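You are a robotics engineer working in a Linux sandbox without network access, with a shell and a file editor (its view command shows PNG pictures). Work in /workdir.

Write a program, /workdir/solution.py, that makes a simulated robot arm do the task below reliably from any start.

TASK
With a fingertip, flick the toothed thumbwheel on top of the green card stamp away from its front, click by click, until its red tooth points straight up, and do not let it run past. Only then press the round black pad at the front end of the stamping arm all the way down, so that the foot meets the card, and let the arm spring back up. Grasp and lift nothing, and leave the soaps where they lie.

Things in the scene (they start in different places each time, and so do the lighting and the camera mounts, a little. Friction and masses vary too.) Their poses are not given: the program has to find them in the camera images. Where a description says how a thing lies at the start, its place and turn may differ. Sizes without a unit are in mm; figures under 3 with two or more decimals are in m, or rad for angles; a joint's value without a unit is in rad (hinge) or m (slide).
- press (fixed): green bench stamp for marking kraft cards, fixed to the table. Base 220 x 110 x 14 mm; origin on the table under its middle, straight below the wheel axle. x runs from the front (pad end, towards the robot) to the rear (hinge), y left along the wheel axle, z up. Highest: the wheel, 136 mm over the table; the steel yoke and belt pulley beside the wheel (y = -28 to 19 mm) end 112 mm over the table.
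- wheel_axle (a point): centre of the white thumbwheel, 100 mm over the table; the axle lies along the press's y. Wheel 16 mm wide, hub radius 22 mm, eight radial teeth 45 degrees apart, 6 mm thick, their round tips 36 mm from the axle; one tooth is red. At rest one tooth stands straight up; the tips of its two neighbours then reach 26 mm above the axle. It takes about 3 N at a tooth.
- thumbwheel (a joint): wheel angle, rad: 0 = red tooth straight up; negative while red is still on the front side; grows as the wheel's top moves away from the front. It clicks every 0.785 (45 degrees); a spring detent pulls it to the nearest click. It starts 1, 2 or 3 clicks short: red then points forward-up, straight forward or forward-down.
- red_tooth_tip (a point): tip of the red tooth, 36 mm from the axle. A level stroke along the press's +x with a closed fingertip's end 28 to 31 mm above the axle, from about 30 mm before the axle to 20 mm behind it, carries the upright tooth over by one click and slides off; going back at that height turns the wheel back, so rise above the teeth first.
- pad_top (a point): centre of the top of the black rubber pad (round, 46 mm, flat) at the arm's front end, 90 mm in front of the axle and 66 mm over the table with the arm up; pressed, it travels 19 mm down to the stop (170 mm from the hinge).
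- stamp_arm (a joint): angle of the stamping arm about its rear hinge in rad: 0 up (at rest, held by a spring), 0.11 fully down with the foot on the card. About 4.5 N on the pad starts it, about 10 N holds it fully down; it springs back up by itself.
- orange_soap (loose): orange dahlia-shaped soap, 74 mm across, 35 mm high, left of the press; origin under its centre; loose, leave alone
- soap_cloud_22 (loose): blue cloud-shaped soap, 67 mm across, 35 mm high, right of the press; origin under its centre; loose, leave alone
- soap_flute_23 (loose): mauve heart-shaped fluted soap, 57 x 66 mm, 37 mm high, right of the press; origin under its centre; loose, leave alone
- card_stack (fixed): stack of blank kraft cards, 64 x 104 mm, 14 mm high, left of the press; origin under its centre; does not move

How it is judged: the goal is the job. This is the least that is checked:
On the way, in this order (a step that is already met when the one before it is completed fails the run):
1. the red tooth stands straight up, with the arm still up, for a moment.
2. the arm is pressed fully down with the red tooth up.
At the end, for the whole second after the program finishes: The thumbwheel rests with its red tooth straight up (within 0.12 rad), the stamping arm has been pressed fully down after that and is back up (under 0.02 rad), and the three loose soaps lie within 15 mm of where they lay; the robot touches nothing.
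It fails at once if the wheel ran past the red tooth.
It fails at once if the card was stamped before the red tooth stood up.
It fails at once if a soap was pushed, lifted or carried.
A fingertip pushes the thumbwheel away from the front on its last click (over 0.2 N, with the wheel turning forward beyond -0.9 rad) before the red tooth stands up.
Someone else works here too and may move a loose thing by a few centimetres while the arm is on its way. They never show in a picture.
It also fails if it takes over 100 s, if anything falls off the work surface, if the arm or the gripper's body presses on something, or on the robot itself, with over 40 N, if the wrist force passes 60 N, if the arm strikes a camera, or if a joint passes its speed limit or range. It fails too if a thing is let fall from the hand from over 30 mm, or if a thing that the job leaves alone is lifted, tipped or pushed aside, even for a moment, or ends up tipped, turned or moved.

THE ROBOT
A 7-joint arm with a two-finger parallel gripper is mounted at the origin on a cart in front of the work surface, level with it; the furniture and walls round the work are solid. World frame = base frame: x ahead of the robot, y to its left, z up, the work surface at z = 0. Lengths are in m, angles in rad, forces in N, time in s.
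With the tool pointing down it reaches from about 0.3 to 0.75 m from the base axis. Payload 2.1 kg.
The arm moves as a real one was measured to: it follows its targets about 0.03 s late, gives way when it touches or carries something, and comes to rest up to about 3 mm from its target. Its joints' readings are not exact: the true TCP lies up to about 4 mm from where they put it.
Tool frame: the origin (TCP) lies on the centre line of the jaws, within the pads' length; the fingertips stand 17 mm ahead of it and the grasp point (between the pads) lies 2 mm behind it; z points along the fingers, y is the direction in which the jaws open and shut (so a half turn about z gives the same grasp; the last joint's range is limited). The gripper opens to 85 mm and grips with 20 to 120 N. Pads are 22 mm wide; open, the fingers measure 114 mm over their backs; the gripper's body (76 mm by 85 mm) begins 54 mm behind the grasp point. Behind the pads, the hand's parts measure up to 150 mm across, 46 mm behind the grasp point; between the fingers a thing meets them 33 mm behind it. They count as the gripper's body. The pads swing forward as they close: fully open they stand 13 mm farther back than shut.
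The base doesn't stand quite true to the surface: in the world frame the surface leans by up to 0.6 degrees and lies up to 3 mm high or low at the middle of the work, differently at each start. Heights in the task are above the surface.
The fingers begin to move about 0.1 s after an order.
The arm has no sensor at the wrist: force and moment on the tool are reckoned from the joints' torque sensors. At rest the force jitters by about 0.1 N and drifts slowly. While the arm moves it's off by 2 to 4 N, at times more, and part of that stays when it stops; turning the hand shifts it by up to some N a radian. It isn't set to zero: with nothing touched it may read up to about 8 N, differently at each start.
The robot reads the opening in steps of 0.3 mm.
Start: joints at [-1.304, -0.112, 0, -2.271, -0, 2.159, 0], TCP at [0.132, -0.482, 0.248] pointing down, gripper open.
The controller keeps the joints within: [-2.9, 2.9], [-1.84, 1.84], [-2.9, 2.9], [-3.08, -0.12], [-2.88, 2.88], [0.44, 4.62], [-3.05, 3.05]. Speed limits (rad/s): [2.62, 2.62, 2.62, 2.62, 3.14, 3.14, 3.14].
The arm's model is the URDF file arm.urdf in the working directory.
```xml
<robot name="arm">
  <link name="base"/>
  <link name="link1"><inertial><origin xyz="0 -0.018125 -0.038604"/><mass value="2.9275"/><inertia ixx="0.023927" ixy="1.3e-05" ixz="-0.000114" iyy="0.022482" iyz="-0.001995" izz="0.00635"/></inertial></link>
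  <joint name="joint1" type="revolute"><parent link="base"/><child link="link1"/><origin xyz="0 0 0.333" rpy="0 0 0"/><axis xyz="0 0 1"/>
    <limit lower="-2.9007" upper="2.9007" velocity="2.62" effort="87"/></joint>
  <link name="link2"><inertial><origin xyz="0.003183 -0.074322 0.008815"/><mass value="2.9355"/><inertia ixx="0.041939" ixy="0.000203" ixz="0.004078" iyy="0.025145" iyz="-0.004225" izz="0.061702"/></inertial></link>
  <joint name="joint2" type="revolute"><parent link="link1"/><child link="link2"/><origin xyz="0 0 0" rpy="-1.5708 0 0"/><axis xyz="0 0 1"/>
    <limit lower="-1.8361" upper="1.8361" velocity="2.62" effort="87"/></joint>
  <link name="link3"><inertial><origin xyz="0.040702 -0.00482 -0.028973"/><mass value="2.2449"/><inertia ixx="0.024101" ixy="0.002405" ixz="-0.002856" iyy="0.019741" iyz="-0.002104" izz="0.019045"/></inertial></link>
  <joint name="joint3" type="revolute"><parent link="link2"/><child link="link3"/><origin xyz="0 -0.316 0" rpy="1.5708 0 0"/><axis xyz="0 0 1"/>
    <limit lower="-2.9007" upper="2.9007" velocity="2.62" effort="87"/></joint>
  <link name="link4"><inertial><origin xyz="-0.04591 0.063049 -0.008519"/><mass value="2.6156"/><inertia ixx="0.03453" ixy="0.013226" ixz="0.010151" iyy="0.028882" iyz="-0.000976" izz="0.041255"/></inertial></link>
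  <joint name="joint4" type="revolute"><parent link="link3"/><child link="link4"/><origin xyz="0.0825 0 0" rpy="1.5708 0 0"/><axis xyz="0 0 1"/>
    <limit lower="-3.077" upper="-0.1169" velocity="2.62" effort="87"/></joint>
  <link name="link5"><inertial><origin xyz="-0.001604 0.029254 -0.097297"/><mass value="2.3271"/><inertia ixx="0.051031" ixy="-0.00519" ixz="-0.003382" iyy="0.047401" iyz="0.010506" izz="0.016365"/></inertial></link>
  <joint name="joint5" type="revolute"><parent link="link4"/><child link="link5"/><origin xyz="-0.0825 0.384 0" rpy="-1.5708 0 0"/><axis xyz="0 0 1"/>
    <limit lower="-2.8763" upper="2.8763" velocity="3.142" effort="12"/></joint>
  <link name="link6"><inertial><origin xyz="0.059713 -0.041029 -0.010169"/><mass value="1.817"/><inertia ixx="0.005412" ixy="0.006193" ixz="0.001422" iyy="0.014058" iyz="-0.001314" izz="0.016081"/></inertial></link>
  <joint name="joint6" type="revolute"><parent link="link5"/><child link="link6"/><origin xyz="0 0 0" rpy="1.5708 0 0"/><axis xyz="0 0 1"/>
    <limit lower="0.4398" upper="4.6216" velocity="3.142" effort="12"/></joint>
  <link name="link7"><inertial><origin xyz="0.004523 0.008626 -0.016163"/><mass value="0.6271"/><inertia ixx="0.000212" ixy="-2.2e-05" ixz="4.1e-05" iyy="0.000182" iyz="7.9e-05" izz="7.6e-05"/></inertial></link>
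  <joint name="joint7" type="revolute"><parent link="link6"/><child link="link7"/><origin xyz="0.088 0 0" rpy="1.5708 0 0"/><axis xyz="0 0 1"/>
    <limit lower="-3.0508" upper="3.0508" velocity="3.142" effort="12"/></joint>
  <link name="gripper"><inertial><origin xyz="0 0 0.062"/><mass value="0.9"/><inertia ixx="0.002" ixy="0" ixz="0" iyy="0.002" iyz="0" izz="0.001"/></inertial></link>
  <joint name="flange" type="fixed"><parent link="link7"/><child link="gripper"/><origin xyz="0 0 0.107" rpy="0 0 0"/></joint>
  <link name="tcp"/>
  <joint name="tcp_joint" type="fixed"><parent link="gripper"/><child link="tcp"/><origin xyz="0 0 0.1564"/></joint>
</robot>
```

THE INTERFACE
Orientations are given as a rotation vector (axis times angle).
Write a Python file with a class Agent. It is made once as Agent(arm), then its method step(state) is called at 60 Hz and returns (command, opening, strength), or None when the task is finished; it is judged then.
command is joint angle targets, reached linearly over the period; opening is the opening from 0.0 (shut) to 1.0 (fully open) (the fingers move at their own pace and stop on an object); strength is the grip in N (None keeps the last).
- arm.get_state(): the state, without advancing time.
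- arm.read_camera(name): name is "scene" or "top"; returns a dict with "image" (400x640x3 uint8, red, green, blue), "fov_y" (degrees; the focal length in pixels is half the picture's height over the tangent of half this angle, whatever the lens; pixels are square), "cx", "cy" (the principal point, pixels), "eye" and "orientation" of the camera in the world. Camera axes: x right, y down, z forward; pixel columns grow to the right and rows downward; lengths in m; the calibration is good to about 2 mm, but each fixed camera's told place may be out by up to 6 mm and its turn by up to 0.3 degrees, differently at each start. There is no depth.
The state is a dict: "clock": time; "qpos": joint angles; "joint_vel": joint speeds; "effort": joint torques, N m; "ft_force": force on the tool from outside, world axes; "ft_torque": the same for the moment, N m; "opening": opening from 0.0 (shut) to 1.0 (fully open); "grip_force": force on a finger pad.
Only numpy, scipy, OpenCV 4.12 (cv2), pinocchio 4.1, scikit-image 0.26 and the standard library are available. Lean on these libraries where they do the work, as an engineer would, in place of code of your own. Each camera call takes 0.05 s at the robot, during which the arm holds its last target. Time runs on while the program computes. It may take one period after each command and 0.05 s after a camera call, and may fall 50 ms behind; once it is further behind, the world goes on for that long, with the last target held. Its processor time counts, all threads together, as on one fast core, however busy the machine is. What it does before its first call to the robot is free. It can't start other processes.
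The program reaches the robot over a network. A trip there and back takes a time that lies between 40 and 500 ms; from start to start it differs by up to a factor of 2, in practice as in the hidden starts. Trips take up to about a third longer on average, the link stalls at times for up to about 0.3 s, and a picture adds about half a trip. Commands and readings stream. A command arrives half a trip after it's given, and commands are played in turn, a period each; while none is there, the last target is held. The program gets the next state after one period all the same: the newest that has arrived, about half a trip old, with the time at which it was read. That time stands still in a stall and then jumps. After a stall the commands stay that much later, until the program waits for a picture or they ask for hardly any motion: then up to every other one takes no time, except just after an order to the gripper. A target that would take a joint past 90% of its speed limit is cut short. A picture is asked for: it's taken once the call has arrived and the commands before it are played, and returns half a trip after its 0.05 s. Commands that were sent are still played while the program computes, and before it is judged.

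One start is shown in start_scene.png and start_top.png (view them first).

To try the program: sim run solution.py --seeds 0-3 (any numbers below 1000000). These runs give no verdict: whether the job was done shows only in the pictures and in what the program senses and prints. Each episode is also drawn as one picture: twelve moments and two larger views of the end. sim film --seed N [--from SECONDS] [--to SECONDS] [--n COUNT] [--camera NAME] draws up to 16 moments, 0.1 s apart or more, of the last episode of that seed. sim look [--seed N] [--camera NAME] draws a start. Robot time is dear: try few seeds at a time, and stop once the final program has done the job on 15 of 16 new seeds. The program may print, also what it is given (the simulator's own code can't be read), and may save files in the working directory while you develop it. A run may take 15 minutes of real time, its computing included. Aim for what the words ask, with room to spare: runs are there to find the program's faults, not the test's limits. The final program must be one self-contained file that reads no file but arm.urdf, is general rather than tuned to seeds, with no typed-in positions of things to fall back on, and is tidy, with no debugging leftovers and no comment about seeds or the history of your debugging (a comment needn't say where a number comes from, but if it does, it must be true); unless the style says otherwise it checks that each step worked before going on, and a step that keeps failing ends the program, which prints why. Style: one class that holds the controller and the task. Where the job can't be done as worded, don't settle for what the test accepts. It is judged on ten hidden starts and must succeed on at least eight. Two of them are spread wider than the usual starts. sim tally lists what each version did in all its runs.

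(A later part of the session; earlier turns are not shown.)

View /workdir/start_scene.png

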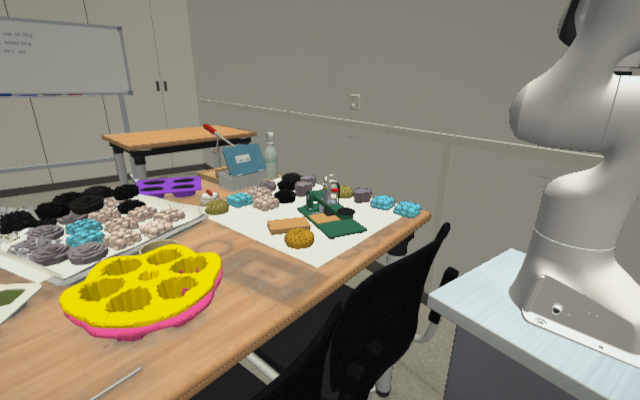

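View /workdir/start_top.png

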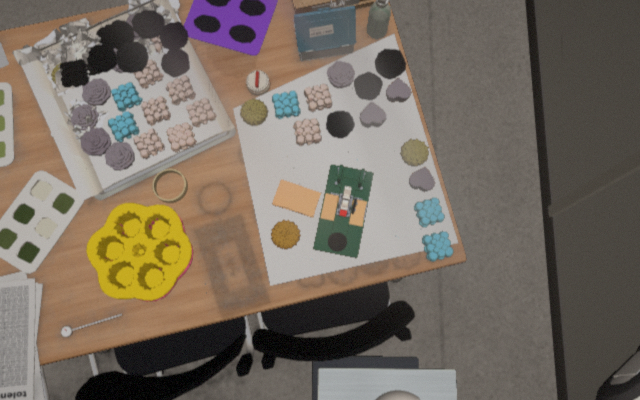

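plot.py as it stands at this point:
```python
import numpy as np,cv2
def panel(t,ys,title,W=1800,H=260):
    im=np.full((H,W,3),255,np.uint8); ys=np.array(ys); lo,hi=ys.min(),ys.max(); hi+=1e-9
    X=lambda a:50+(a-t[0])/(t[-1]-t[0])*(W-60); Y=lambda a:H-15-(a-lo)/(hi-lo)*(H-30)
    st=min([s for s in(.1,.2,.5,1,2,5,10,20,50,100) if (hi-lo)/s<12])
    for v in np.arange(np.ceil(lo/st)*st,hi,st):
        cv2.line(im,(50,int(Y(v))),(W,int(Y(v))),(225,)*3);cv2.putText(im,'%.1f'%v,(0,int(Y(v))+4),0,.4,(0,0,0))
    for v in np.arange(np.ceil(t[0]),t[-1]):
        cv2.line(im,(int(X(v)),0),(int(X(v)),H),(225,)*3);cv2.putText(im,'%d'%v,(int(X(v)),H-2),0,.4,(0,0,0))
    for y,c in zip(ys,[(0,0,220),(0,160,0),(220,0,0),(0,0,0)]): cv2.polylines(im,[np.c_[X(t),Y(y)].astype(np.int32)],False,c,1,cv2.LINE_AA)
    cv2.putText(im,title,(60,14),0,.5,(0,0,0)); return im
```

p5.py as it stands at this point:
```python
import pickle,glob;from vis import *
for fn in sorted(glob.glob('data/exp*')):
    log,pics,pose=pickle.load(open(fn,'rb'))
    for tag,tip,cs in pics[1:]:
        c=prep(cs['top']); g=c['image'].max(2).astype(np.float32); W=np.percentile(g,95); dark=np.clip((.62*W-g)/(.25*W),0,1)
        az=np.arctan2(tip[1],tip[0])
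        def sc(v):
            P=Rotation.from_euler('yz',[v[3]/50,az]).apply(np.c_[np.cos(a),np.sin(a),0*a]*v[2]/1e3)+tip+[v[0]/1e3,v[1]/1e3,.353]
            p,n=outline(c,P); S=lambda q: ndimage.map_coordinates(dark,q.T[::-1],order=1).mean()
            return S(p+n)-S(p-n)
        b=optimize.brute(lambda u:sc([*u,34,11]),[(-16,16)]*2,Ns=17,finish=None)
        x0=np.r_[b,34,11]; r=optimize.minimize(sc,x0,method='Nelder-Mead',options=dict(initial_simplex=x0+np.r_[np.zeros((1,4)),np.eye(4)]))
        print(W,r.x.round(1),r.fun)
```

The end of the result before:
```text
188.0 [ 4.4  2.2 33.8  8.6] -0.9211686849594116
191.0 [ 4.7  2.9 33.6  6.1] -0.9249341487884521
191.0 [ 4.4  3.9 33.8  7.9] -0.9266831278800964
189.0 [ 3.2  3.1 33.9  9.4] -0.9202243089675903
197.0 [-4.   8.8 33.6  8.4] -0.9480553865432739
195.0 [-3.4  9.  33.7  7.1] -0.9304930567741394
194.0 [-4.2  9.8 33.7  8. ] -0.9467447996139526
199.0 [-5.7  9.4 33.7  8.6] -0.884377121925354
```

```bash
cd /workdir; cat > solution.py <<'E'
"""Flick the card stamp's thumbwheel until its red tooth is up, then stamp.

The press is found by fitting its outline in the camera pictures. The top
camera's offset from the arm is measured on the dark cap of the wrist, and the
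height of the wheel is felt with the fingertip. The wheel is looked at after
every stroke. All positions of the hand are those of the closed fingertips' end.
"""
from itertools import product
from types import SimpleNamespace

import cv2
import numpy as np
import pinocchio as pin
from scipy import ndimage, optimize
from scipy.spatial.transform import Rotation

RATE = 60
UP = np.array([0.0, 0.0, 1.0])
CIRCLE = np.array([[np.cos(a), np.sin(a), 0.0] for a in np.radians(range(0, 360, 15))])

# The press, in its own frame. PLATE and PAD are the parts as the cameras show them.
AXLE = np.array([0.0, 0.0, 0.100])
TOOTH_TOP = 0.136
RED_RADIUS = 0.030
CLICK = np.pi / 4
PAD_X, PAD_TOP, PAD_TRAVEL = -0.090, 0.066, 0.019
PLATE = np.array(list(product((-0.108, 0.108), (-0.053, 0.053), (0.006, 0.013))))
PAD = np.vstack([0.022 * CIRCLE + [PAD_X, 0.0, z] for z in (PAD_TOP - 0.003, PAD_TOP)])

# The robot. The cap is a tilted disc on link 6, on the axis of joint 7.
FINGERTIP = np.array([0.0, 0.0, 0.017])
CAP = Rotation.from_euler("yx", [0.16, -np.pi / 2]).apply(0.0337 * CIRCLE) + [0.088, 0.073, 0.0]
IK_JOINTS = [0, 1, 3, 4, 5, 6]
GRIP = 40.0

# The motions; heights and distances are in the press's frame.
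TRAVEL_HEIGHT = 0.190
CLEAR_HEIGHT = 0.152
STROKE_HEIGHT = 0.1295
STROKE_FROM, STROKE_TO = -0.026, 0.021
LOOK_SWING = -0.5       # turn about the base that clears both cameras' view
FEEL_RANGE = 0.011
FEEL_SPEED = 0.003
FEEL_FORCE = 2.5
STAMP_FORCE = 14.0
FORCE_LIMIT = 30.0
TRIES = 3


class Agent:
    """Runs the task as a generator that yields once per control period."""

    def __init__(self, arm):
        self.model = pin.buildModelFromUrdf("arm.urdf")
        self.data = self.model.createData()
        self.tcp = self.model.getFrameId("tcp")
        self.link6 = self.model.getFrameId("link6")
        self.arm = arm
        self.state = arm.get_state()
        self.q = np.array(self.state["qpos"], float)
        hand = self.frame(self.q, self.tcp)
        self.target = hand.act(FINGERTIP)
        self.yaw = np.arctan2(hand.rotation[1, 0], hand.rotation[0, 0])
        self.seen = {}      # pose (x, y, z, yaw) of the press as each camera sees it
        self.press = None   # the same in the frame of the arm's joint readings
        self.task = self.run()

    def step(self, state):
        self.state = state
        try:
            next(self.task)
        except StopIteration:
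            return None
        return self.q.copy(), 0.0, GRIP

    # ------------------------------------------------------------------ task

    def run(self):
        try:
            yield from self.do_job()
            print("Done: the card is stamped, the red tooth is up and the arm is back up.")
        except RuntimeError as reason:
            print(f"Stopped: {reason}")
            yield from self.move(np.r_[self.target[:2], max(self.target[2], TRAVEL_HEIGHT)])
            yield from self.settle()

    def do_job(self):
        views = self.retry(self.find_press, "the press was not found in the pictures")
        clicks = self.read_wheel(views)
        if clicks is None:
            clicks = self.check_wheel()
        pad_at_rest = self.pad_height(views["scene"])
        print(f"The red tooth is {clicks} click(s) short.")

        yield from self.align_arm()
        yield from self.feel_wheel_height()
        yield from self.turn_wheel(clicks)
        yield from self.stamp()

        yield from self.step_aside()
        if self.check_wheel() != 0:
            raise RuntimeError("the red tooth is no longer up after stamping")
        self.retry(lambda: self.pad_height(self.look("scene")) > pad_at_rest - 0.004 or None,
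                   "the stamping arm did not spring back up")

    def align_arm(self):
        """Take the top camera's offset from the arm out of the press's position."""
        yield from self.move(self.on_press(PAD_X, TRAVEL_HEIGHT), self.press[3], speed=0.3)
        yield from self.settle()
        offset = self.retry(self.find_cap_offset, "the wrist was not found in the top picture")
        self.press[:3] -= offset

    def feel_wheel_height(self):
        """Touch the upright tooth from above, with the fingers' width across its tip."""
        yield from self.move(self.on_press(0.0, CLEAR_HEIGHT + 0.01))
        yield from self.move(self.on_press(0.0, TOOTH_TOP + FEEL_RANGE), speed=0.02)
        yield from self.settle()
        floor = self.on_press(0.0, TOOTH_TOP - FEEL_RANGE)[2]
        forces = [self.state["ft_force"][2]] * 10
        armed_below = self.target[2] - 0.001
        while self.target[2] > floor:
            self.aim(self.target - UP * FEEL_SPEED / RATE, self.yaw)
            yield
            forces.append(self.state["ft_force"][2])
            free = np.median(forces)
            if self.target[2] < armed_below and np.mean(forces[-5:]) > free + FEEL_FORCE:
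                yield from self.settle()
                held_back = self.fingertip()[2] - self.target[2]
                if held_back > 0.0012 and self.state["ft_force"][2] > free + FEEL_FORCE:
                    break
                armed_below = self.target[2] - 0.001
        else:
            raise RuntimeError("the fingertip did not meet the top of the wheel")
        # The top camera fixed a line of sight to the press; the touch says where on it.
        rise = self.fingertip()[2] - self.on_press(0.0, TOOTH_TOP)[2]
        self.press[:3] += rise * self.sight / self.sight[2]
        yield from self.move(self.on_press(0.0, CLEAR_HEIGHT), speed=0.03)

    def turn_wheel(self, clicks):
        """Stroke the wheel and look, until the red tooth is up."""
        height, misses = STROKE_HEIGHT, 0
        while clicks > 0:
            yield from self.stroke(height)
            yield from self.step_aside()
            before, clicks = clicks, self.check_wheel()
            print(f"After a stroke the red tooth is {clicks} click(s) short.")
            if clicks >= before:
                misses += 1
                height -= 0.001
                if misses == TRIES:
                    raise RuntimeError(f"{TRIES} strokes failed to advance the wheel")
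        if clicks < 0:
            raise RuntimeError("the wheel ran past the red tooth")

    def stroke(self, height):
        """One level stroke, with the thin side of the closed fingers between the teeth."""
        yield from self.move(self.on_press(STROKE_FROM, CLEAR_HEIGHT), self.press[3] + np.pi / 2)
        start = self.on_press(STROKE_FROM, height)
        yield from self.move(start, speed=0.02)
        yield from self.settle()
        sag = self.fingertip()[2] - start[2]
        if abs(sag) > 0.002:
            raise RuntimeError("the fingertip did not reach the height of the stroke")
        yield from self.move(self.on_press(STROKE_TO, height), speed=0.022)
        yield from self.move(self.on_press(STROKE_TO, CLEAR_HEIGHT + 0.01), speed=0.04)

    def stamp(self):
        """Press the pad until it stops giving way, then let it rise under the fingertip."""
        x = PAD_X - 0.003
        yield from self.move(self.on_press(x, CLEAR_HEIGHT + 0.01), self.press[3])
        yield from self.move(self.on_press(x, PAD_TOP + 0.008), speed=0.06)
        yield from self.settle()
        free = self.state["ft_force"][2]
        yield from self.move(self.on_press(x, PAD_TOP - PAD_TRAVEL - 0.004), speed=0.015)
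        yield from self.settle()
        for _ in range(5):
            before = self.fingertip()[2]
            yield from self.move(self.target - 0.0025 * UP)
            yield from self.settle()
            force = self.state["ft_force"][2] - free
            stopped = before - self.fingertip()[2] < 0.001
            if (stopped and force > STAMP_FORCE) or force > FORCE_LIMIT - 6:
                break
        travel = self.on_press(x, PAD_TOP)[2] - self.fingertip()[2]
        print(f"The pad went down {travel * 1000:.1f} mm under {force:.1f} N.")
        if not stopped or force < STAMP_FORCE or travel < PAD_TRAVEL - 0.004:
            raise RuntimeError("the pad did not reach its stop")
        yield from self.move(self.on_press(x, PAD_TOP + 0.008), speed=0.025)
        yield from self.move(self.on_press(x, CLEAR_HEIGHT + 0.01), speed=0.08)

    def step_aside(self):
        """Swing the arm out of the cameras' view of the press."""
        aside = Rotation.from_rotvec(LOOK_SWING * UP).apply(self.on_press(-0.05, TRAVEL_HEIGHT))
        yield from self.move(aside, self.yaw + LOOK_SWING)

    def check_wheel(self):
        return self.retry(lambda: self.read_wheel({name: self.look(name) for name in self.seen}),
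                          "the red tooth was not seen resting at a click")

    @staticmethod
    def retry(measure, complaint):
        for _ in range(TRIES):
            result = measure()
            if result is not None:
                return result
        raise RuntimeError(complaint)

    # ---------------------------------------------------------------- motion

    def frame(self, q, frame_id):
        pin.framesForwardKinematics(self.model, self.data, np.asarray(q, float))
        return self.data.oMf[frame_id].copy()

    def fingertip(self):
        return self.frame(self.state["qpos"], self.tcp).act(FINGERTIP)

    def on_press(self, x, z):
        return self.place(self.press, np.array([x, 0.0, z]))

    def aim(self, point, yaw):
        """Set the joint targets for the fingertip at point, the hand pointing down."""
        turn = Rotation.from_euler("xz", [np.pi, yaw]).as_matrix()
        q = self.q.copy()
        for _ in range(3):
            hand = self.frame(q, self.tcp)
            error = np.r_[point - turn @ FINGERTIP - hand.translation,
                          pin.log3(turn @ hand.rotation.T)]
            jacobian = pin.computeFrameJacobian(self.model, self.data, q, self.tcp,
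                                                pin.LOCAL_WORLD_ALIGNED)
            q[IK_JOINTS] += np.linalg.solve(jacobian[:, IK_JOINTS], error)
        if np.any(q < self.model.lowerPositionLimit) or np.any(q > self.model.upperPositionLimit):
            raise RuntimeError("the press is out of the arm's reach")
        self.q, self.target, self.yaw = q, point, yaw

    def move(self, point, yaw=None, speed=0.18):
        """Minimum-jerk straight move at the given mean speed."""
        start, start_yaw = self.target, self.yaw
        turn = 0.0 if yaw is None else yaw - start_yaw
        distance = np.linalg.norm(point - start)
        duration = max(0.4, distance / speed, abs(turn) / 0.9, 3.0 * np.sqrt(distance))
        for t in np.linspace(0, 1, int(duration * RATE) + 1)[1:]:
            share = t ** 3 * (10 - 15 * t + 6 * t * t)
            self.aim(start + share * (point - start), start_yaw + share * turn)
            yield

    def settle(self):
        """Hold until the link has played the commands and the readings show the arm at rest."""
        for _ in range(int(0.7 * RATE)):
            yield
        since, where = self.state["clock"], self.fingertip()
        for _ in range(3 * RATE):
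            yield
            if np.linalg.norm(self.fingertip() - where) > 0.00015:
                since, where = self.state["clock"], self.fingertip()
            elif self.state["clock"] - since > 0.35:
                return

    # ---------------------------------------------------------------- vision

    def look(self, name):
        """Take a picture and make soft masks of its green, dark and red parts."""
        shot = self.arm.read_camera(name)
        r, g, b = cv2.split(shot["image"].astype(np.float32))
        value = np.maximum(np.maximum(r, g), b)
        white = np.percentile(value[::4, ::4], 95)
        green = np.clip((np.minimum(g - r, 2 * (g - b)) / (g + 20) - 0.05) / 0.2, 0, 1)
        return SimpleNamespace(
            green=green,
            dark=np.clip((0.6 - value / white) / 0.25, 0, 1) * (1 - green),
            red=np.clip(((r - np.maximum(g, b)) / (r + 20) - 0.35) / 0.15, 0, 1),
            eye=np.asarray(shot["eye"], float),
            axes=Rotation.from_rotvec(shot["orientation"]).as_matrix(),
            focal=len(value) / 2 / np.tan(np.radians(shot["fov_y"]) / 2),
            centre=np.array([shot["cx"], shot["cy"]]))

    @staticmethod
    def place(pose, points):
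        return points @ pin.rpy.rpyToMatrix(0.0, 0.0, pose[3]).T + pose[:3]

    @staticmethod
    def project(view, points):
        local = (points - view.eye) @ view.axes
        return local[..., :2] / local[..., 2:] * view.focal + view.centre

    @staticmethod
    def back_project(view, pixels, z):
        rays = np.c_[(pixels - view.centre) / view.focal, np.ones(len(pixels))] @ view.axes.T
        return view.eye + rays * (z - view.eye[2]) / rays[:, 2:]

    def contrast(self, view, mask, points):
        """How well the outline of a convex body follows the edge of a mask; 1 at best."""
        hull = cv2.convexHull(self.project(view, points).astype(np.float32))[:, 0].astype(float)
        sides = np.roll(hull, -1, axis=0) - hull
        lengths = np.linalg.norm(sides, axis=1)
        starts = np.r_[0.0, np.cumsum(lengths)]
        along = (np.arange(120) + 0.5) / 120 * starts[-1]
        side = np.searchsorted(starts, along) - 1
        tangents = sides[side] / lengths[side, None]
        edge = hull[side] + tangents * (along - starts[side])[:, None]
        outward = tangents[:, ::-1] * [1, -1]
        inside, outside = (ndimage.map_coordinates(mask, pixels.T[::-1], order=1).mean()
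                           for pixels in (edge - outward, edge + outward))
        return inside - outside

    def press_contrast(self, view, pose):
        return (2 * self.contrast(view, view.green, self.place(pose, PLATE))
                + self.contrast(view, view.dark, self.place(pose, PAD))) / 3

    @staticmethod
    def maximise(score, guesses, steps):
        """Refine the best of the guesses; returns the score and its argument."""
        guess = np.asarray(max(guesses, key=score), float)
        simplex = np.vstack([np.zeros(len(guess)), np.eye(len(guess))])
        fit = optimize.minimize(lambda v: -score(guess + v * steps), simplex[0],
                                method="Nelder-Mead",
                                options={"initial_simplex": simplex, "xatol": 0.03, "fatol": 1e-3})
        return -fit.fun, guess + fit.x * steps

    def find_press(self):
        """Fit the press's pose in both cameras; returns their views, or None."""
        top, scene = self.look("top"), self.look("scene")
        mask = cv2.morphologyEx((top.green > 0.6).astype(np.uint8), cv2.MORPH_OPEN, np.ones((3, 3)))
        mask = cv2.morphologyEx(mask, cv2.MORPH_CLOSE, np.ones((35, 35)))   # bridges the card
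        fits = []
        for contour in cv2.findContours(mask, cv2.RETR_EXTERNAL, cv2.CHAIN_APPROX_NONE)[0]:
            if cv2.contourArea(contour) < 1200:
                continue
            rim = self.back_project(top, contour[:, 0], PLATE[:, 2].max())
            (x, y), size, angle = cv2.minAreaRect(rim[:, :2].astype(np.float32))
            yaw = np.radians(angle) + (np.pi / 2 if size[1] > size[0] else 0.0)
            yaw = (yaw + np.pi / 2) % np.pi - np.pi / 2     # the front is towards the robot
            guesses = product(x + np.linspace(-0.008, 0.008, 5), y + np.linspace(-0.008, 0.008, 5),
                              yaw + np.linspace(-0.04, 0.04, 3))
            fits.append(self.maximise(lambda v: self.press_contrast(top, np.insert(v, 2, 0.0)),
                                      guesses, np.array([0.003, 0.003, 0.02])))
        top_score, found = max(fits, key=lambda fit: fit[0], default=(0.0, None))
        if top_score < 0.4:
            return None
        pose = np.insert(found, 2, 0.0)

        def shifted(shift):
            return pose + np.r_[scene.axes[:, :2] @ shift, 0.0]

        scene_score, shift = self.maximise(lambda v: self.press_contrast(scene, shifted(v)),
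                                           product(np.linspace(-0.03, 0.03, 21), repeat=2), 0.002)
        if scene_score < 0.25:
            return None
        self.seen = {"top": pose, "scene": shifted(shift)}
        self.press = pose.copy()
        self.sight = self.place(pose, AXLE) - top.eye
        return {"top": top, "scene": scene}

    def find_cap_offset(self):
        """Where the top camera sees the wrist's cap, less where the joints put it; or None."""
        top = self.look("top")
        link = self.frame(self.state["qpos"], self.link6)
        cap = CAP @ link.rotation.T + link.translation
        score, shift = self.maximise(lambda v: self.contrast(top, top.dark, cap + np.r_[v, 0.0]),
                                     product(np.linspace(-0.02, 0.02, 17), repeat=2), 0.002)
        return np.r_[shift, 0.0] if score > 0.45 else None

    def read_wheel(self, views):
        """Clicks that the red tooth is short of upright, or None if that is not clear."""
        angles = np.radians(np.arange(-170, 101))
        track = AXLE + RED_RADIUS * np.c_[np.sin(angles), 0 * angles, np.cos(angles)]
        misfits = []
        for name, view in views.items():
            pixels = self.project(view, self.place(self.seen[name], track))
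            near = np.zeros(view.red.shape, np.uint8)
            cv2.polylines(near, [np.round(pixels).astype(np.int32)], False, 1, 13)
            red = view.red * near
            if red.sum() > 4:
                misfits.append(np.sum((pixels - ndimage.center_of_mass(red)[::-1]) ** 2, axis=1))
        if not misfits:
            return None
        misfit = np.mean(misfits, axis=0)
        angle = angles[np.argmin(misfit)]
        clicks = round(-angle / CLICK)
        return clicks if misfit.min() < 3.0 ** 2 and abs(angle + clicks * CLICK) < 0.28 else None

    def pad_height(self, scene):
        """Height of the pad in the scene camera, relative to the model with the arm up."""
        pad = self.place(self.seen["scene"], PAD)
        return max(np.arange(-PAD_TRAVEL - 0.004, 0.005, 0.0005),
                   key=lambda dz: self.contrast(scene, scene.dark, pad + dz * UP))
E
cat > mkdev.py <<'E'
import sys
s=open('solution.py').read()
s+='''
import pickle,time
Base=Agent
class Agent(Base):
    def __init__(s,arm):
        s.log=[];s.pics=[];s.tag='';rc=arm.read_camera
        class A:
            get_state=staticmethod(arm.get_state)
            @staticmethod
            def read_camera(n):
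                c=rc(n); s.pics.append((n,s.tag,s.state['qpos'],c)); return c
        super().__init__(A)
    def maximise(s,*a):
        r=Base.maximise(*a); print('fit %.2f'%r[0],np.round(r[1],4)); return r
    def pad_height(s,v):
        r=super().pad_height(v); print('pad %.4f'%r); return r
    def stroke(s,h):
        s.tag='stroke'; yield from super().stroke(h); s.tag=''
    def stamp(s):
        s.tag='stamp'; yield from super().stamp(); s.tag=''
    def feel_wheel_height(s):
        s.tag='feel'; yield from super().feel_wheel_height(); print('z %.4f'%s.press[2]); s.tag=''
        if TRUTH:
            L=lambda *p: s.place(s.press,np.array(p)); ys=[]; Rm=pin.rpy.rpyToMatrix(0,0,s.press[3])
            for sg in(1,-1):
                yield from s.move(L(0,sg*.029,.15),s.press[3]+np.pi/2); yield from s.move(L(0,sg*.029,.128),speed=.03); yield from s.settle(); F=[]
                for k in range(300):
                    s.aim(L(0,sg*(.029-k*.004/60),.128),s.yaw); yield
                    F.append(sg*s.state['ft_force']@Rm[:,1])
                    if k>40 and np.mean(F[-5:])-np.median(F)>3.5: break
                yield from s.settle(); ys.append((s.fingertip()-s.press[:3])@Rm[:,1]*1e3)
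                yield from s.move(L(0,sg*.029,.128)); yield from s.move(L(0,sg*.029,.155))
            print('y touches',np.round(ys,1),'centre %.1f'%np.mean(ys))
    def step(s,st):
        r=super().step(st)
        s.log.append((s.tag,st['clock'],s.target.copy(),s.fingertip(),st['ft_force']))
        if r is None: pickle.dump((s.log,s.pics,s.press,s.seen),open('data/%s_%d.pkl'%(NAME,s.seen['top'][0]*1e5 if s.seen else time.time()),'wb'))
        return r
'''+'TRUTH=%s\nNAME=%r\n'%(sys.argv[2],sys.argv[1])
open('dev.py','w').write(s)
E
python3 mkdev.py A 1; sim run dev.py --seeds 0-2
```

```text
seed 0: ran (56.73 s, 0.12 s of it while the program computed)
  peaks (forces smoothed over 0.04 s; joint_speed as a share of its limit): {'wrist_N': 18.45, 'joint_speed': 0.81}
  printed:
    fit 0.76 [ 0.4649  0.2395 -0.0639]
    fit 0.65 [ 0.0079 -0.0003]
    pad -0.0010
    The red tooth is 1 click(s) short.
    fit 0.90 [0.0037 0.0028]
    z 0.0028
    y touches [ 18.8 -18.2] centre 0.3
    After a stroke the red tooth is 0 click(s) short.
    The pad went down 19.1 mm under 18.5 N.
    pad -0.0010
    Done: the card is stamped, the red tooth is up and the arm is back up.
seed 1: ran (9.03 s, 0.12 s of it while the program computed)
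  peaks (forces smoothed over 0.04 s; joint_speed as a share of its limit): {'wrist_N': 0.14, 'joint_speed': 0.0}
  printed:
    fit 0.73 [ 0.5188  0.2171 -0.0579]
    fit 0.62 [ 0.0024 -0.0005]
    Stopped: the red tooth was not seen resting at a click
seed 2: ran (65.07 s, 0.1 s of it while the program computed)
  peaks (forces smoothed over 0.04 s; joint_speed as a share of its limit): {'wrist_N': 16.72, 'joint_speed': 0.64}
  printed:
    fit 0.76 [ 0.5571  0.1037 -0.3731]
    fit 0.77 [0.0022 0.0098]
    pad -0.0005
    The red tooth is 2 click(s) short.
    fit 0.85 [0.0048 0.0028]
    z -0.0010
    y touches [ 16.8 -20.3] centre -1.8
    After a stroke the red tooth is 1 click(s) short.
    After a stroke the red tooth is 0 click(s) short.
    The pad went down 19.0 mm under 16.2 N.
    pad -0.0005
    Done: the card is stamped, the red tooth is up and the arm is back up.
seed 0 drawn, picture: /workdir/pics/film_10_0.png
seed 1 drawn, picture: /workdir/pics/film_10_1.png
seed 2 drawn, picture: /workdir/pics/film_10_2.png
3 run
```

```bash
cd /workdir; cat > an.py <<'E'
import pickle,glob,sys;from plot import *
import solution as S
from solution import *
def load(fn):
    log,pics,press,seen=pickle.load(open(fn,'rb'))
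    class A:
        get_state=staticmethod(lambda:{'qpos':pics[0][2]})
    ag=Agent(A); ag.seen=seen; ag.press=press
    return ag,log,pics
def view(ag,c):
    ag.arm.read_camera=lambda n:c; return ag.look('')
if __name__=='__main__':
  out=[];crops=[]
  for fn in sorted(glob.glob('data/%s_*'%sys.argv[1])):
    ag,log,pics=load(fn); print(fn); row=[]
    for n,tag,q,c in pics:
        v=view(ag,c); angles=np.radians(np.arange(-170,101)); track = AXLE + RED_RADIUS * np.c_[np.sin(angles), 0 * angles, np.cos(angles)]
        px=ag.project(v,ag.place(ag.seen[n],track)); near=np.zeros(v.red.shape,np.uint8); cv2.polylines(near,[np.round(px).astype(np.int32)],False,1,13); red=v.red*near
        if red.sum()>0:
            m=np.linalg.norm(px-ndimage.center_of_mass(red)[::-1],axis=1); print('  ',n,'%.0f'%red.sum(),np.degrees(angles[m.argmin()]).round(),m.min().round(1),m[35::45].round(1))
        u,w=ag.project(v,ag.place(ag.seen[n],AXLE)).astype(int)
        row.append(cv2.resize(c['image'][w-24:w+24,u-24:u+24],(192,192),interpolation=cv2.INTER_CUBIC))
    crops.append(np.hstack((row+[0*row[0]]*11)[:11]))
    L=[l for l in log if l[0]=='stroke']
    if L:
        t,c,m,F=[np.array([l[i] for l in L]) for i in(1,2,3,4)]; R=pin.rpy.rpyToMatrix(0,0,ag.press[3]); m=(m-ag.press[:3])@R*1e3; F=F@R
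        k=m[:,2]<133; tt=np.arange(k.sum())/60
        out+=[panel(tt,[m[k,0]/10,m[k,1],m[k,2]-129.5],'x/10,y,z',H=200),panel(tt,(F[k]-F[k][0]).T,'F',H=200)]
  cv2.imwrite('a.png',np.vstack(crops)[...,::-1]); cv2.imwrite('b.png',np.vstack(out))
E
python3 an.py A
```

View /workdir/a.png

View /workdir/b.png

View /workdir/pics/film_10_2.png

```text
data/A_46488.pkl
   top 30 -40.0 0.2 [ 4.3  6.4  1.   9.2 17.8 19.8]
   scene 25 -43.0 0.5 [18.5 11.   0.7  7.4 10.2 11.1]
   top 18 2.0 0.3 [13.8 16.  10.6  0.5  8.2 10.2]
   scene 37 -1.0 0.5 [24.9 18.   7.9  0.5  4.9 11. ]
   top 18 2.0 0.3 [13.8 16.  10.6  0.5  8.2 10.2]
   scene 37 -1.0 0.5 [24.9 18.   7.9  0.5  4.9 11. ]
   scene 37 -1.0 0.5 [24.9 18.   7.9  0.5  4.9 11. ]
data/A_51881.pkl
   top 12 -103.0 1.2 [ 3.3  1.5  7.2 17.4 25.7 27.3]
   scene 33 -110.0 0.4 [ 3.7  3.8 13.2 19.8 20.2 15.4]
   top 11 -103.0 1.2 [ 3.3  1.5  7.2 17.4 25.7 27.3]
   scene 33 -110.0 0.4 [ 3.7  3.8 13.2 19.8 20.2 15.5]
   top 12 -103.0 1.2 [ 3.3  1.5  7.2 17.4 25.8 27.3]
   scene 33 -110.0 0.4 [ 3.7  3.8 13.2 19.8 20.2 15.4]
   top 11 -103.0 1.2 [ 3.3  1.5  7.2 17.3 25.7 27.3]
   scene 33 -110.0 0.4 [ 3.7  3.8 13.2 19.8 20.2 15.4]
data/A_55706.pkl
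   top 38 -126.0 0.2 [ 0.9  0.8  5.3 15.2 23.2 24.3]
   scene 18 -85.0 0.5 [ 7.5  1.   7.7 13.3 12.9  7.9]
   top 25 -42.0 0.4 [ 5.   6.5  0.6  9.5 17.4 18.5]
   scene 16 -43.0 0.7 [15.5  9.1  0.8  5.4  5.8  5.7]
   top 17 1.0 0.6 [14.5 16.  10.1  0.6  7.8  9. ]
   scene 28 -5.0 0.6 [20.4 14.   5.4  0.7  2.8  8.1]
   top 17 0.0 0.6 [14.5 16.  10.1  0.6  7.9  9. ]
   scene 28 -5.0 0.6 [20.4 14.   5.4  0.7  2.8  8.1]
   scene 28 -5.0 0.6 [20.4 14.   5.4  0.7  2.8  8.1]
```

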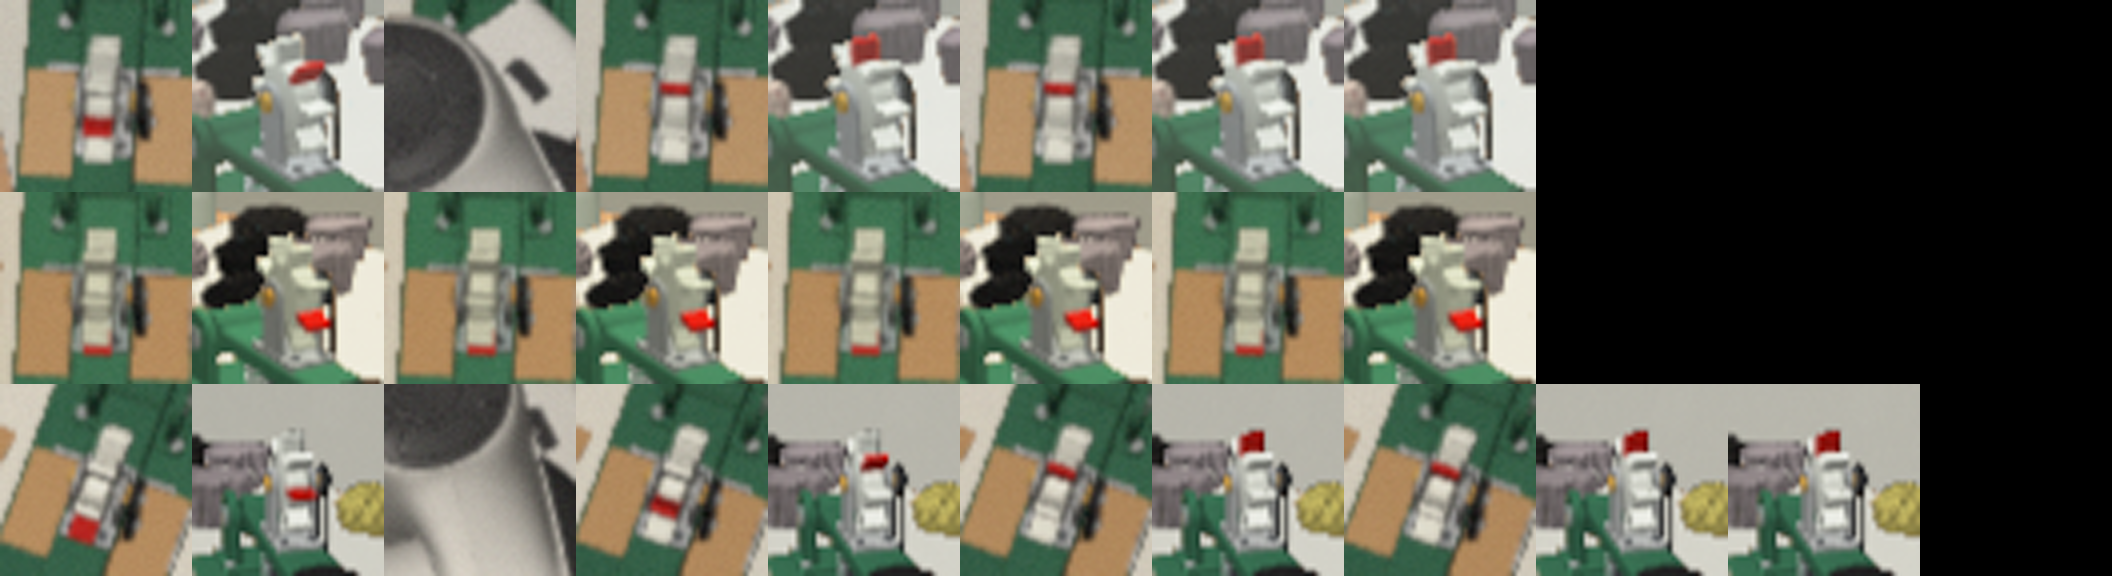

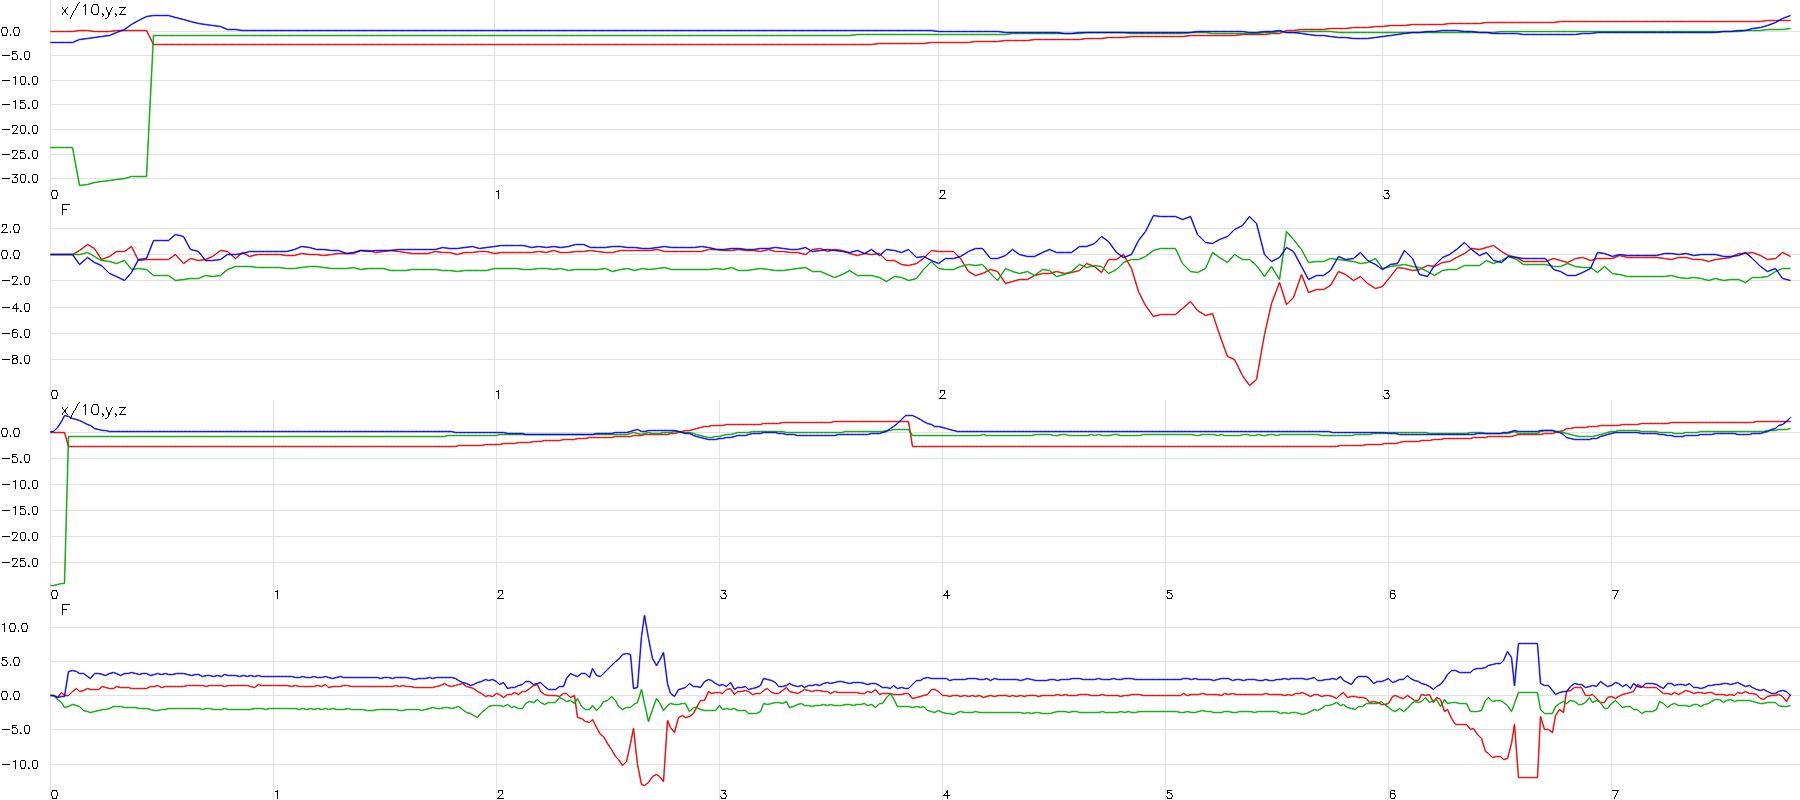

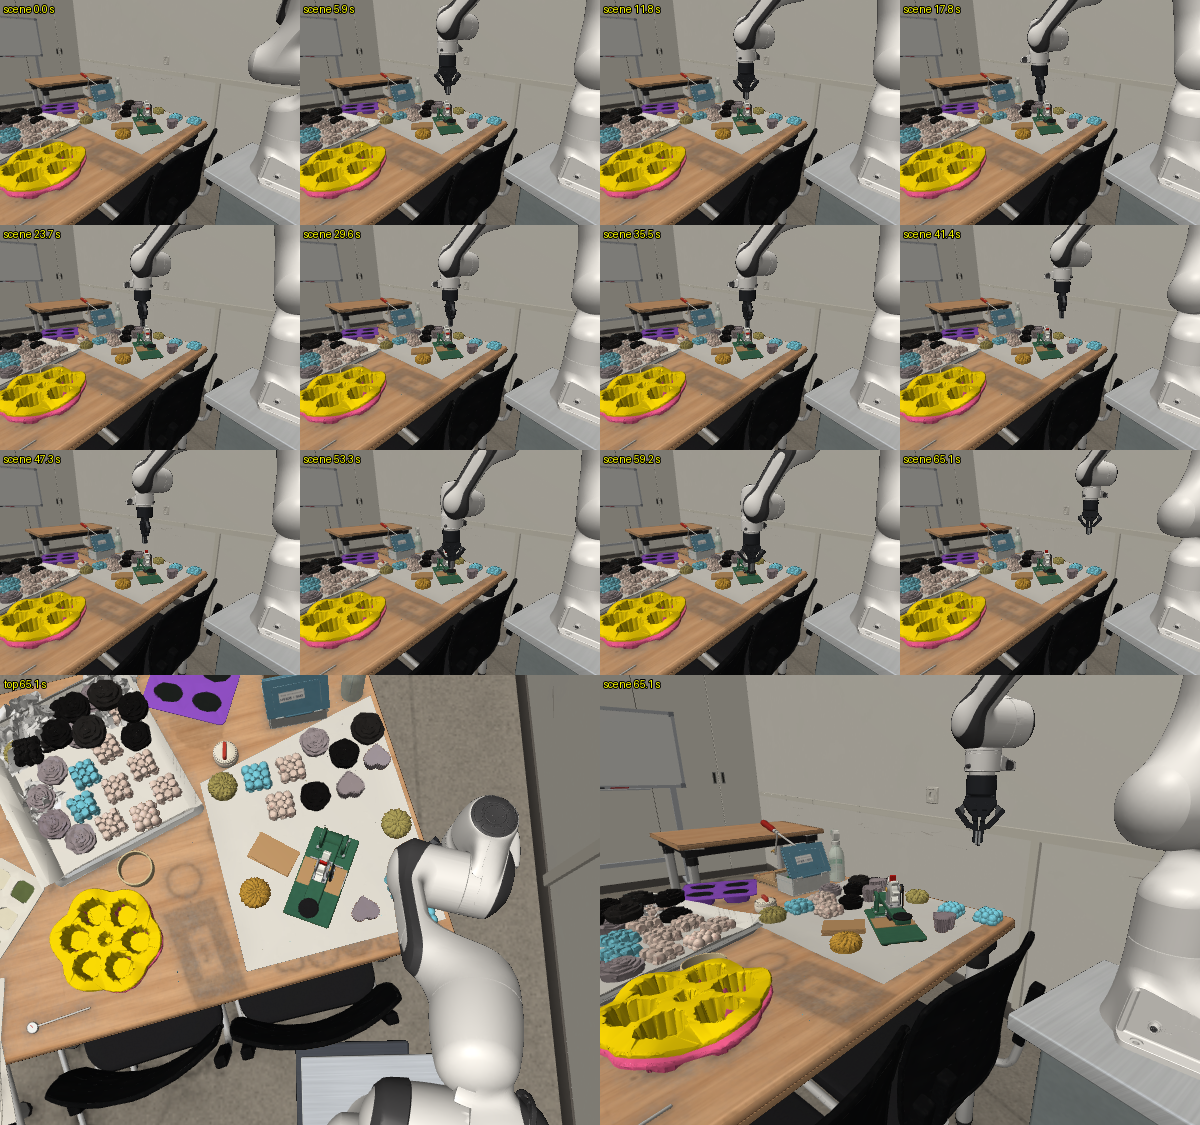

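```bash
cd /workdir; cat > cap2.py <<'E'
import pickle,time
class Agent:
    def __init__(s, arm):
        d={n:arm.read_camera(n) for n in ('top','scene')}; d['q']=arm.get_state()['qpos']
        pickle.dump(d,open('data/S_%d.pkl'%int(d['top']['eye'][0]*1e6),'wb')); print(int(d['top']['eye'][0]*1e6))
    def step(s,st): return None
E
sim run cap2.py --seeds 3-22 | grep -v -e peaks -e printed | paste - - | head -20
cat > sv.py <<'E'
from an import *
crops=[]
for fn in sorted(glob.glob('data/S_*')):
    d=pickle.load(open(fn,'rb'))
    class A:
        get_state=staticmethod(lambda:{'qpos':d['q']}); read_camera=staticmethod(lambda n:d[n])
    ag=Agent(A); sc=[]; M=ag.maximise
    def mx(*a): r=M(*a); sc.append(round(r[0],2)); return r
    ag.maximise=mx; vs=ag.find_press(); o=[];ms=[];row=[]
    for n,v in vs.items():
        angles=np.radians(np.arange(-170,101)); track = AXLE + RED_RADIUS * np.c_[np.sin(angles), 0 * angles, np.cos(angles)]
        px=ag.project(v,ag.place(ag.seen[n],track)); near=np.zeros(v.red.shape,np.uint8); cv2.polylines(near,[np.round(px).astype(np.int32)],False,1,13); red=v.red*near
        if red.sum()>4:
            m=np.linalg.norm(px-ndimage.center_of_mass(red)[::-1],axis=1); o+=[n,'%.0f'%red.sum(),m.argmin()-170,m.min().round(1)];ms.append(m**2)
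        u,w=ag.project(v,ag.place(ag.seen[n],AXLE)).astype(int)
        row.append(cv2.resize(d[n]['image'][w-24:w+24,u-24:u+24],(192,192),interpolation=cv2.INTER_CUBIC))
    crops.append(np.vstack(row))
    print(fn[7:13],ag.press.round(3),*sc,'|',*o,'| joint',np.mean(ms,0).argmin()-170,np.mean(ms,0).min().round(1),'pad %.4f'%ag.pad_height(vs['scene']))
cv2.imwrite('a.png',np.vstack([np.hstack(crops[:10]),np.hstack(crops[10:20])])[...,::-1])
E
python3 sv.py
cat > fx.py <<'E'
from an import *
for fn in sorted(glob.glob('data/%s_*'%sys.argv[1])):
    ag,log,pics=load(fn); L=[l for l in log if l[0]=='stroke']
    if not L: continue
    t,c,m,F=[np.array([l[i] for l in L]) for i in(1,2,3,4)]; R=pin.rpy.rpyToMatrix(0,0,ag.press[3]); m=(m-ag.press[:3])@R*1e3; F=F@R
    k=np.where((m[:,2]<134)&(abs(m[:,0])<18)&(abs(m[:,1])<5))[0]
    for s in np.split(k,np.where(np.diff(k)>5)[0]+1):
        if len(s)>10: print(fn,' '.join('%.0f,%.1f:%.0f/%.0f'%(m[i,0],m[i,2]-100,F[i,0]-F[s[0],0],F[i,2]-F[s[0],2]) for i in s[::2]))
E
python3 fx.py A
```

View /workdir/a.png

```text
seed 3: ran (2.63 s)	    206959
seed 4: ran (2.45 s)	    229353
seed 5: ran (2.42 s)	    194898
seed 6: ran (2.32 s)	    212567
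seed 7: ran (2.3 s)	    213631
seed 8: ran (2.93 s)	    199755
seed 9: ran (2.49 s)	    200931
seed 10: ran (2.28 s)	    218194
seed 11: ran (2.78 s)	    191530
seed 12: ran (2.49 s)	    191848
seed 13: ran (2.51 s)	    228772
seed 14: ran (2.42 s)	    189350
seed 15: ran (2.8 s)	    197262
seed 16: ran (2.78 s)	    194341
seed 17: ran (2.37 s)	    213586
seed 18: ran (2.26 s)	    178802
seed 19: ran (2.85 s)	    193012
seed 20: ran (2.55 s)	    217649
seed 21: ran (2.74 s)	    232189
seed 22: ran (2.7 s)	    227882
178802 [0.505 0.226 0.    0.023] 0.74 0.51 | top 28 -44 0.3 scene 21 -44 0.3 | joint -44 0.1 pad -0.0020
189350 [0.515 0.141 0.    0.575] 0.76 0.52 | top 38 -63 0.1 scene 14 -68 0.3 | joint -67 0.2 pad -0.0010
191530 [ 0.511  0.27   0.    -0.45 ] 0.71 0.68 | top 38 -62 0.1 scene 10 -67 0.4 | joint -66 0.2 pad -0.0010
191848 [0.473 0.274 0.    0.219] 0.74 0.68 | scene 42 -131 1.1 | joint -131 1.1 pad -0.0015
193012 [ 0.521  0.213  0.    -0.242] 0.76 0.74 | top 33 -84 0.3 scene 22 -85 0.3 | joint -85 0.1 pad -0.0010
194341 [ 0.482  0.249  0.    -0.091] 0.75 0.71 | scene 42 -127 0.8 | joint -127 0.6 pad -0.0010
194898 [ 0.534  0.2    0.    -0.03 ] 0.73 0.7 | top 42 -122 0.1 scene 26 -85 0.3 | joint -85 0.2 pad -0.0010
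197262 [ 0.514  0.141  0.    -0.422] 0.75 0.75 | top 35 -121 0.5 scene 22 -86 0.1 | joint -86 0.2 pad -0.0010
199755 [0.473 0.25  0.    0.363] 0.75 0.5 | scene 33 -132 1.0 | joint -132 1.0 pad -0.0020
200931 [0.512 0.173 0.    0.133] 0.76 0.71 | scene 24 -154 1.2 | joint -154 1.4 pad -0.0005
206959 [0.54  0.108 0.    0.231] 0.74 0.49 | top 38 -82 0.1 scene 21 -86 0.7 | joint -85 0.3 pad -0.0015
212567 [ 0.506  0.163  0.    -0.357] 0.73 0.68 | scene 23 -150 0.5 | joint -150 0.3 pad -0.0015
213586 [ 0.544  0.136  0.    -0.481] 0.69 0.71 | scene 34 -124 0.3 | joint -124 0.1 pad -0.0005
213631 [ 0.446  0.224  0.    -0.119] 0.75 0.59 | scene 41 -126 0.6 | joint -126 0.4 pad -0.0020
217649 [ 0.543  0.253  0.    -0.115] 0.76 0.71 | top 6 -106 1.3 scene 33 -107 0.6 | joint -107 1.0 pad -0.0010
218194 [ 0.465  0.173  0.    -0.422] 0.74 0.63 | top 32 -118 0.4 scene 21 -87 0.1 | joint -86 0.2 pad -0.0010
227882 [0.512 0.193 0.    0.263] 0.75 0.53 | top 38 -80 0.1 scene 18 -86 0.8 | joint -85 0.4 pad -0.0010
228772 [ 0.575  0.104  0.    -0.187] 0.78 0.74 | scene 29 -126 1.0 | joint -126 1.0 pad -0.0005
229353 [ 0.472  0.155  0.    -0.603] 0.73 0.62 | top 38 -79 0.1 scene 24 -86 0.3 | joint -85 0.1 pad -0.0010
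232189 [ 0.542  0.215  0.    -0.316] 0.73 0.72 | top 15 -24 0.3 scene 25 -24 0.1 | joint -24 0.1 pad -0.0010
data/A_46488.pkl -18,29.2:0/0 -18,29.1:0/1 -17,29.1:0/0 -16,29.1:0/1 -15,29.2:1/1 -14,29.3:1/1 -12,29.3:2/-0 -11,29.3:-1/1 -10,29.2:-3/3 -10,29.2:-3/3 -10,29.2:-3/3 -10,29.4:-3/2 -9,29.4:-3/1 -8,29.4:-6/1 -8,29.3:-8/2 -7,29.3:-8/3 -5,29.5:-2/-0 1,29.3:-2/1 3,29.0:0/-1 4,28.7:-1/-1 5,28.5:-1/-1 6,28.1:0/-0 7,28.0:-0/0 9,28.2:-1/-1 11,28.6:-0/-1 12,29.0:0/0 13,29.3:0/-1 14,29.5:1/-1 15,29.6:1/0 15,29.5:2/1 16,29.3:2/0 17,29.1:2/-0 18,29.0:2/-0
data/A_55706.pkl -18,29.1:0/0 -17,29.1:-1/0 -16,29.0:-1/-1 -16,29.0:-1/-1 -15,29.0:-1/-0 -13,29.1:-2/2 -11,29.0:-5/1 -11,29.1:-5/2 -11,29.2:-5/2 -10,29.3:-7/1 -9,29.4:-8/2 -9,29.4:-10/3 -8,29.4:-12/4 -7,29.6:-8/4 -5,30.0:-12/-0 -5,29.6:-15/10 -5,29.8:-13/4 -4,29.9:-13/4 -4,29.8:-5/0 -2,29.9:-7/-2 1,29.5:-4/-1 4,29.2:-5/0 7,28.7:-3/-0 11,28.2:-2/0 12,28.1:-1/1 14,28.3:-1/-0 14,28.4:-1/-0 15,28.7:-1/-1 15,28.9:-1/-0 15,29.1:-1/-1 16,29.3:-1/-0 17,29.5:-1/1 17,29.4:-1/1 18,29.3:-1/-0
data/A_55706.pkl -18,29.1:0/0 -17,29.1:-1/-1 -16,29.0:0/-1 -15,29.0:0/-2 -14,29.0:-0/-2 -12,29.1:-2/-1 -12,29.0:-3/1 -11,29.1:-4/0 -11,29.1:-4/0 -11,29.2:-5/1 -10,29.3:-6/1 -9,29.4:-8/1 -8,29.4:-9/2 -8,29.4:-9/2 -7,29.6:-7/3 -5,29.7:-12/5 -5,29.7:-12/5 -5,29.7:-12/5 -3,29.8:-3/-1 -2,29.9:-5/-2 0,29.7:-3/-3 3,29.2:-3/-2 8,28.3:1/-2 9,28.1:1/-1 10,28.1:-0/-2 11,28.2:0/-2 13,28.8:-1/-1 13,29.2:-0/-2 14,29.4:-0/-1 14,29.5:0/-2 15,29.5:0/-2 16,29.4:1/-2 17,29.3:1/-1 17,29.3:1/-1 17,29.1:1/-2 18,28.9:0/-1
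```

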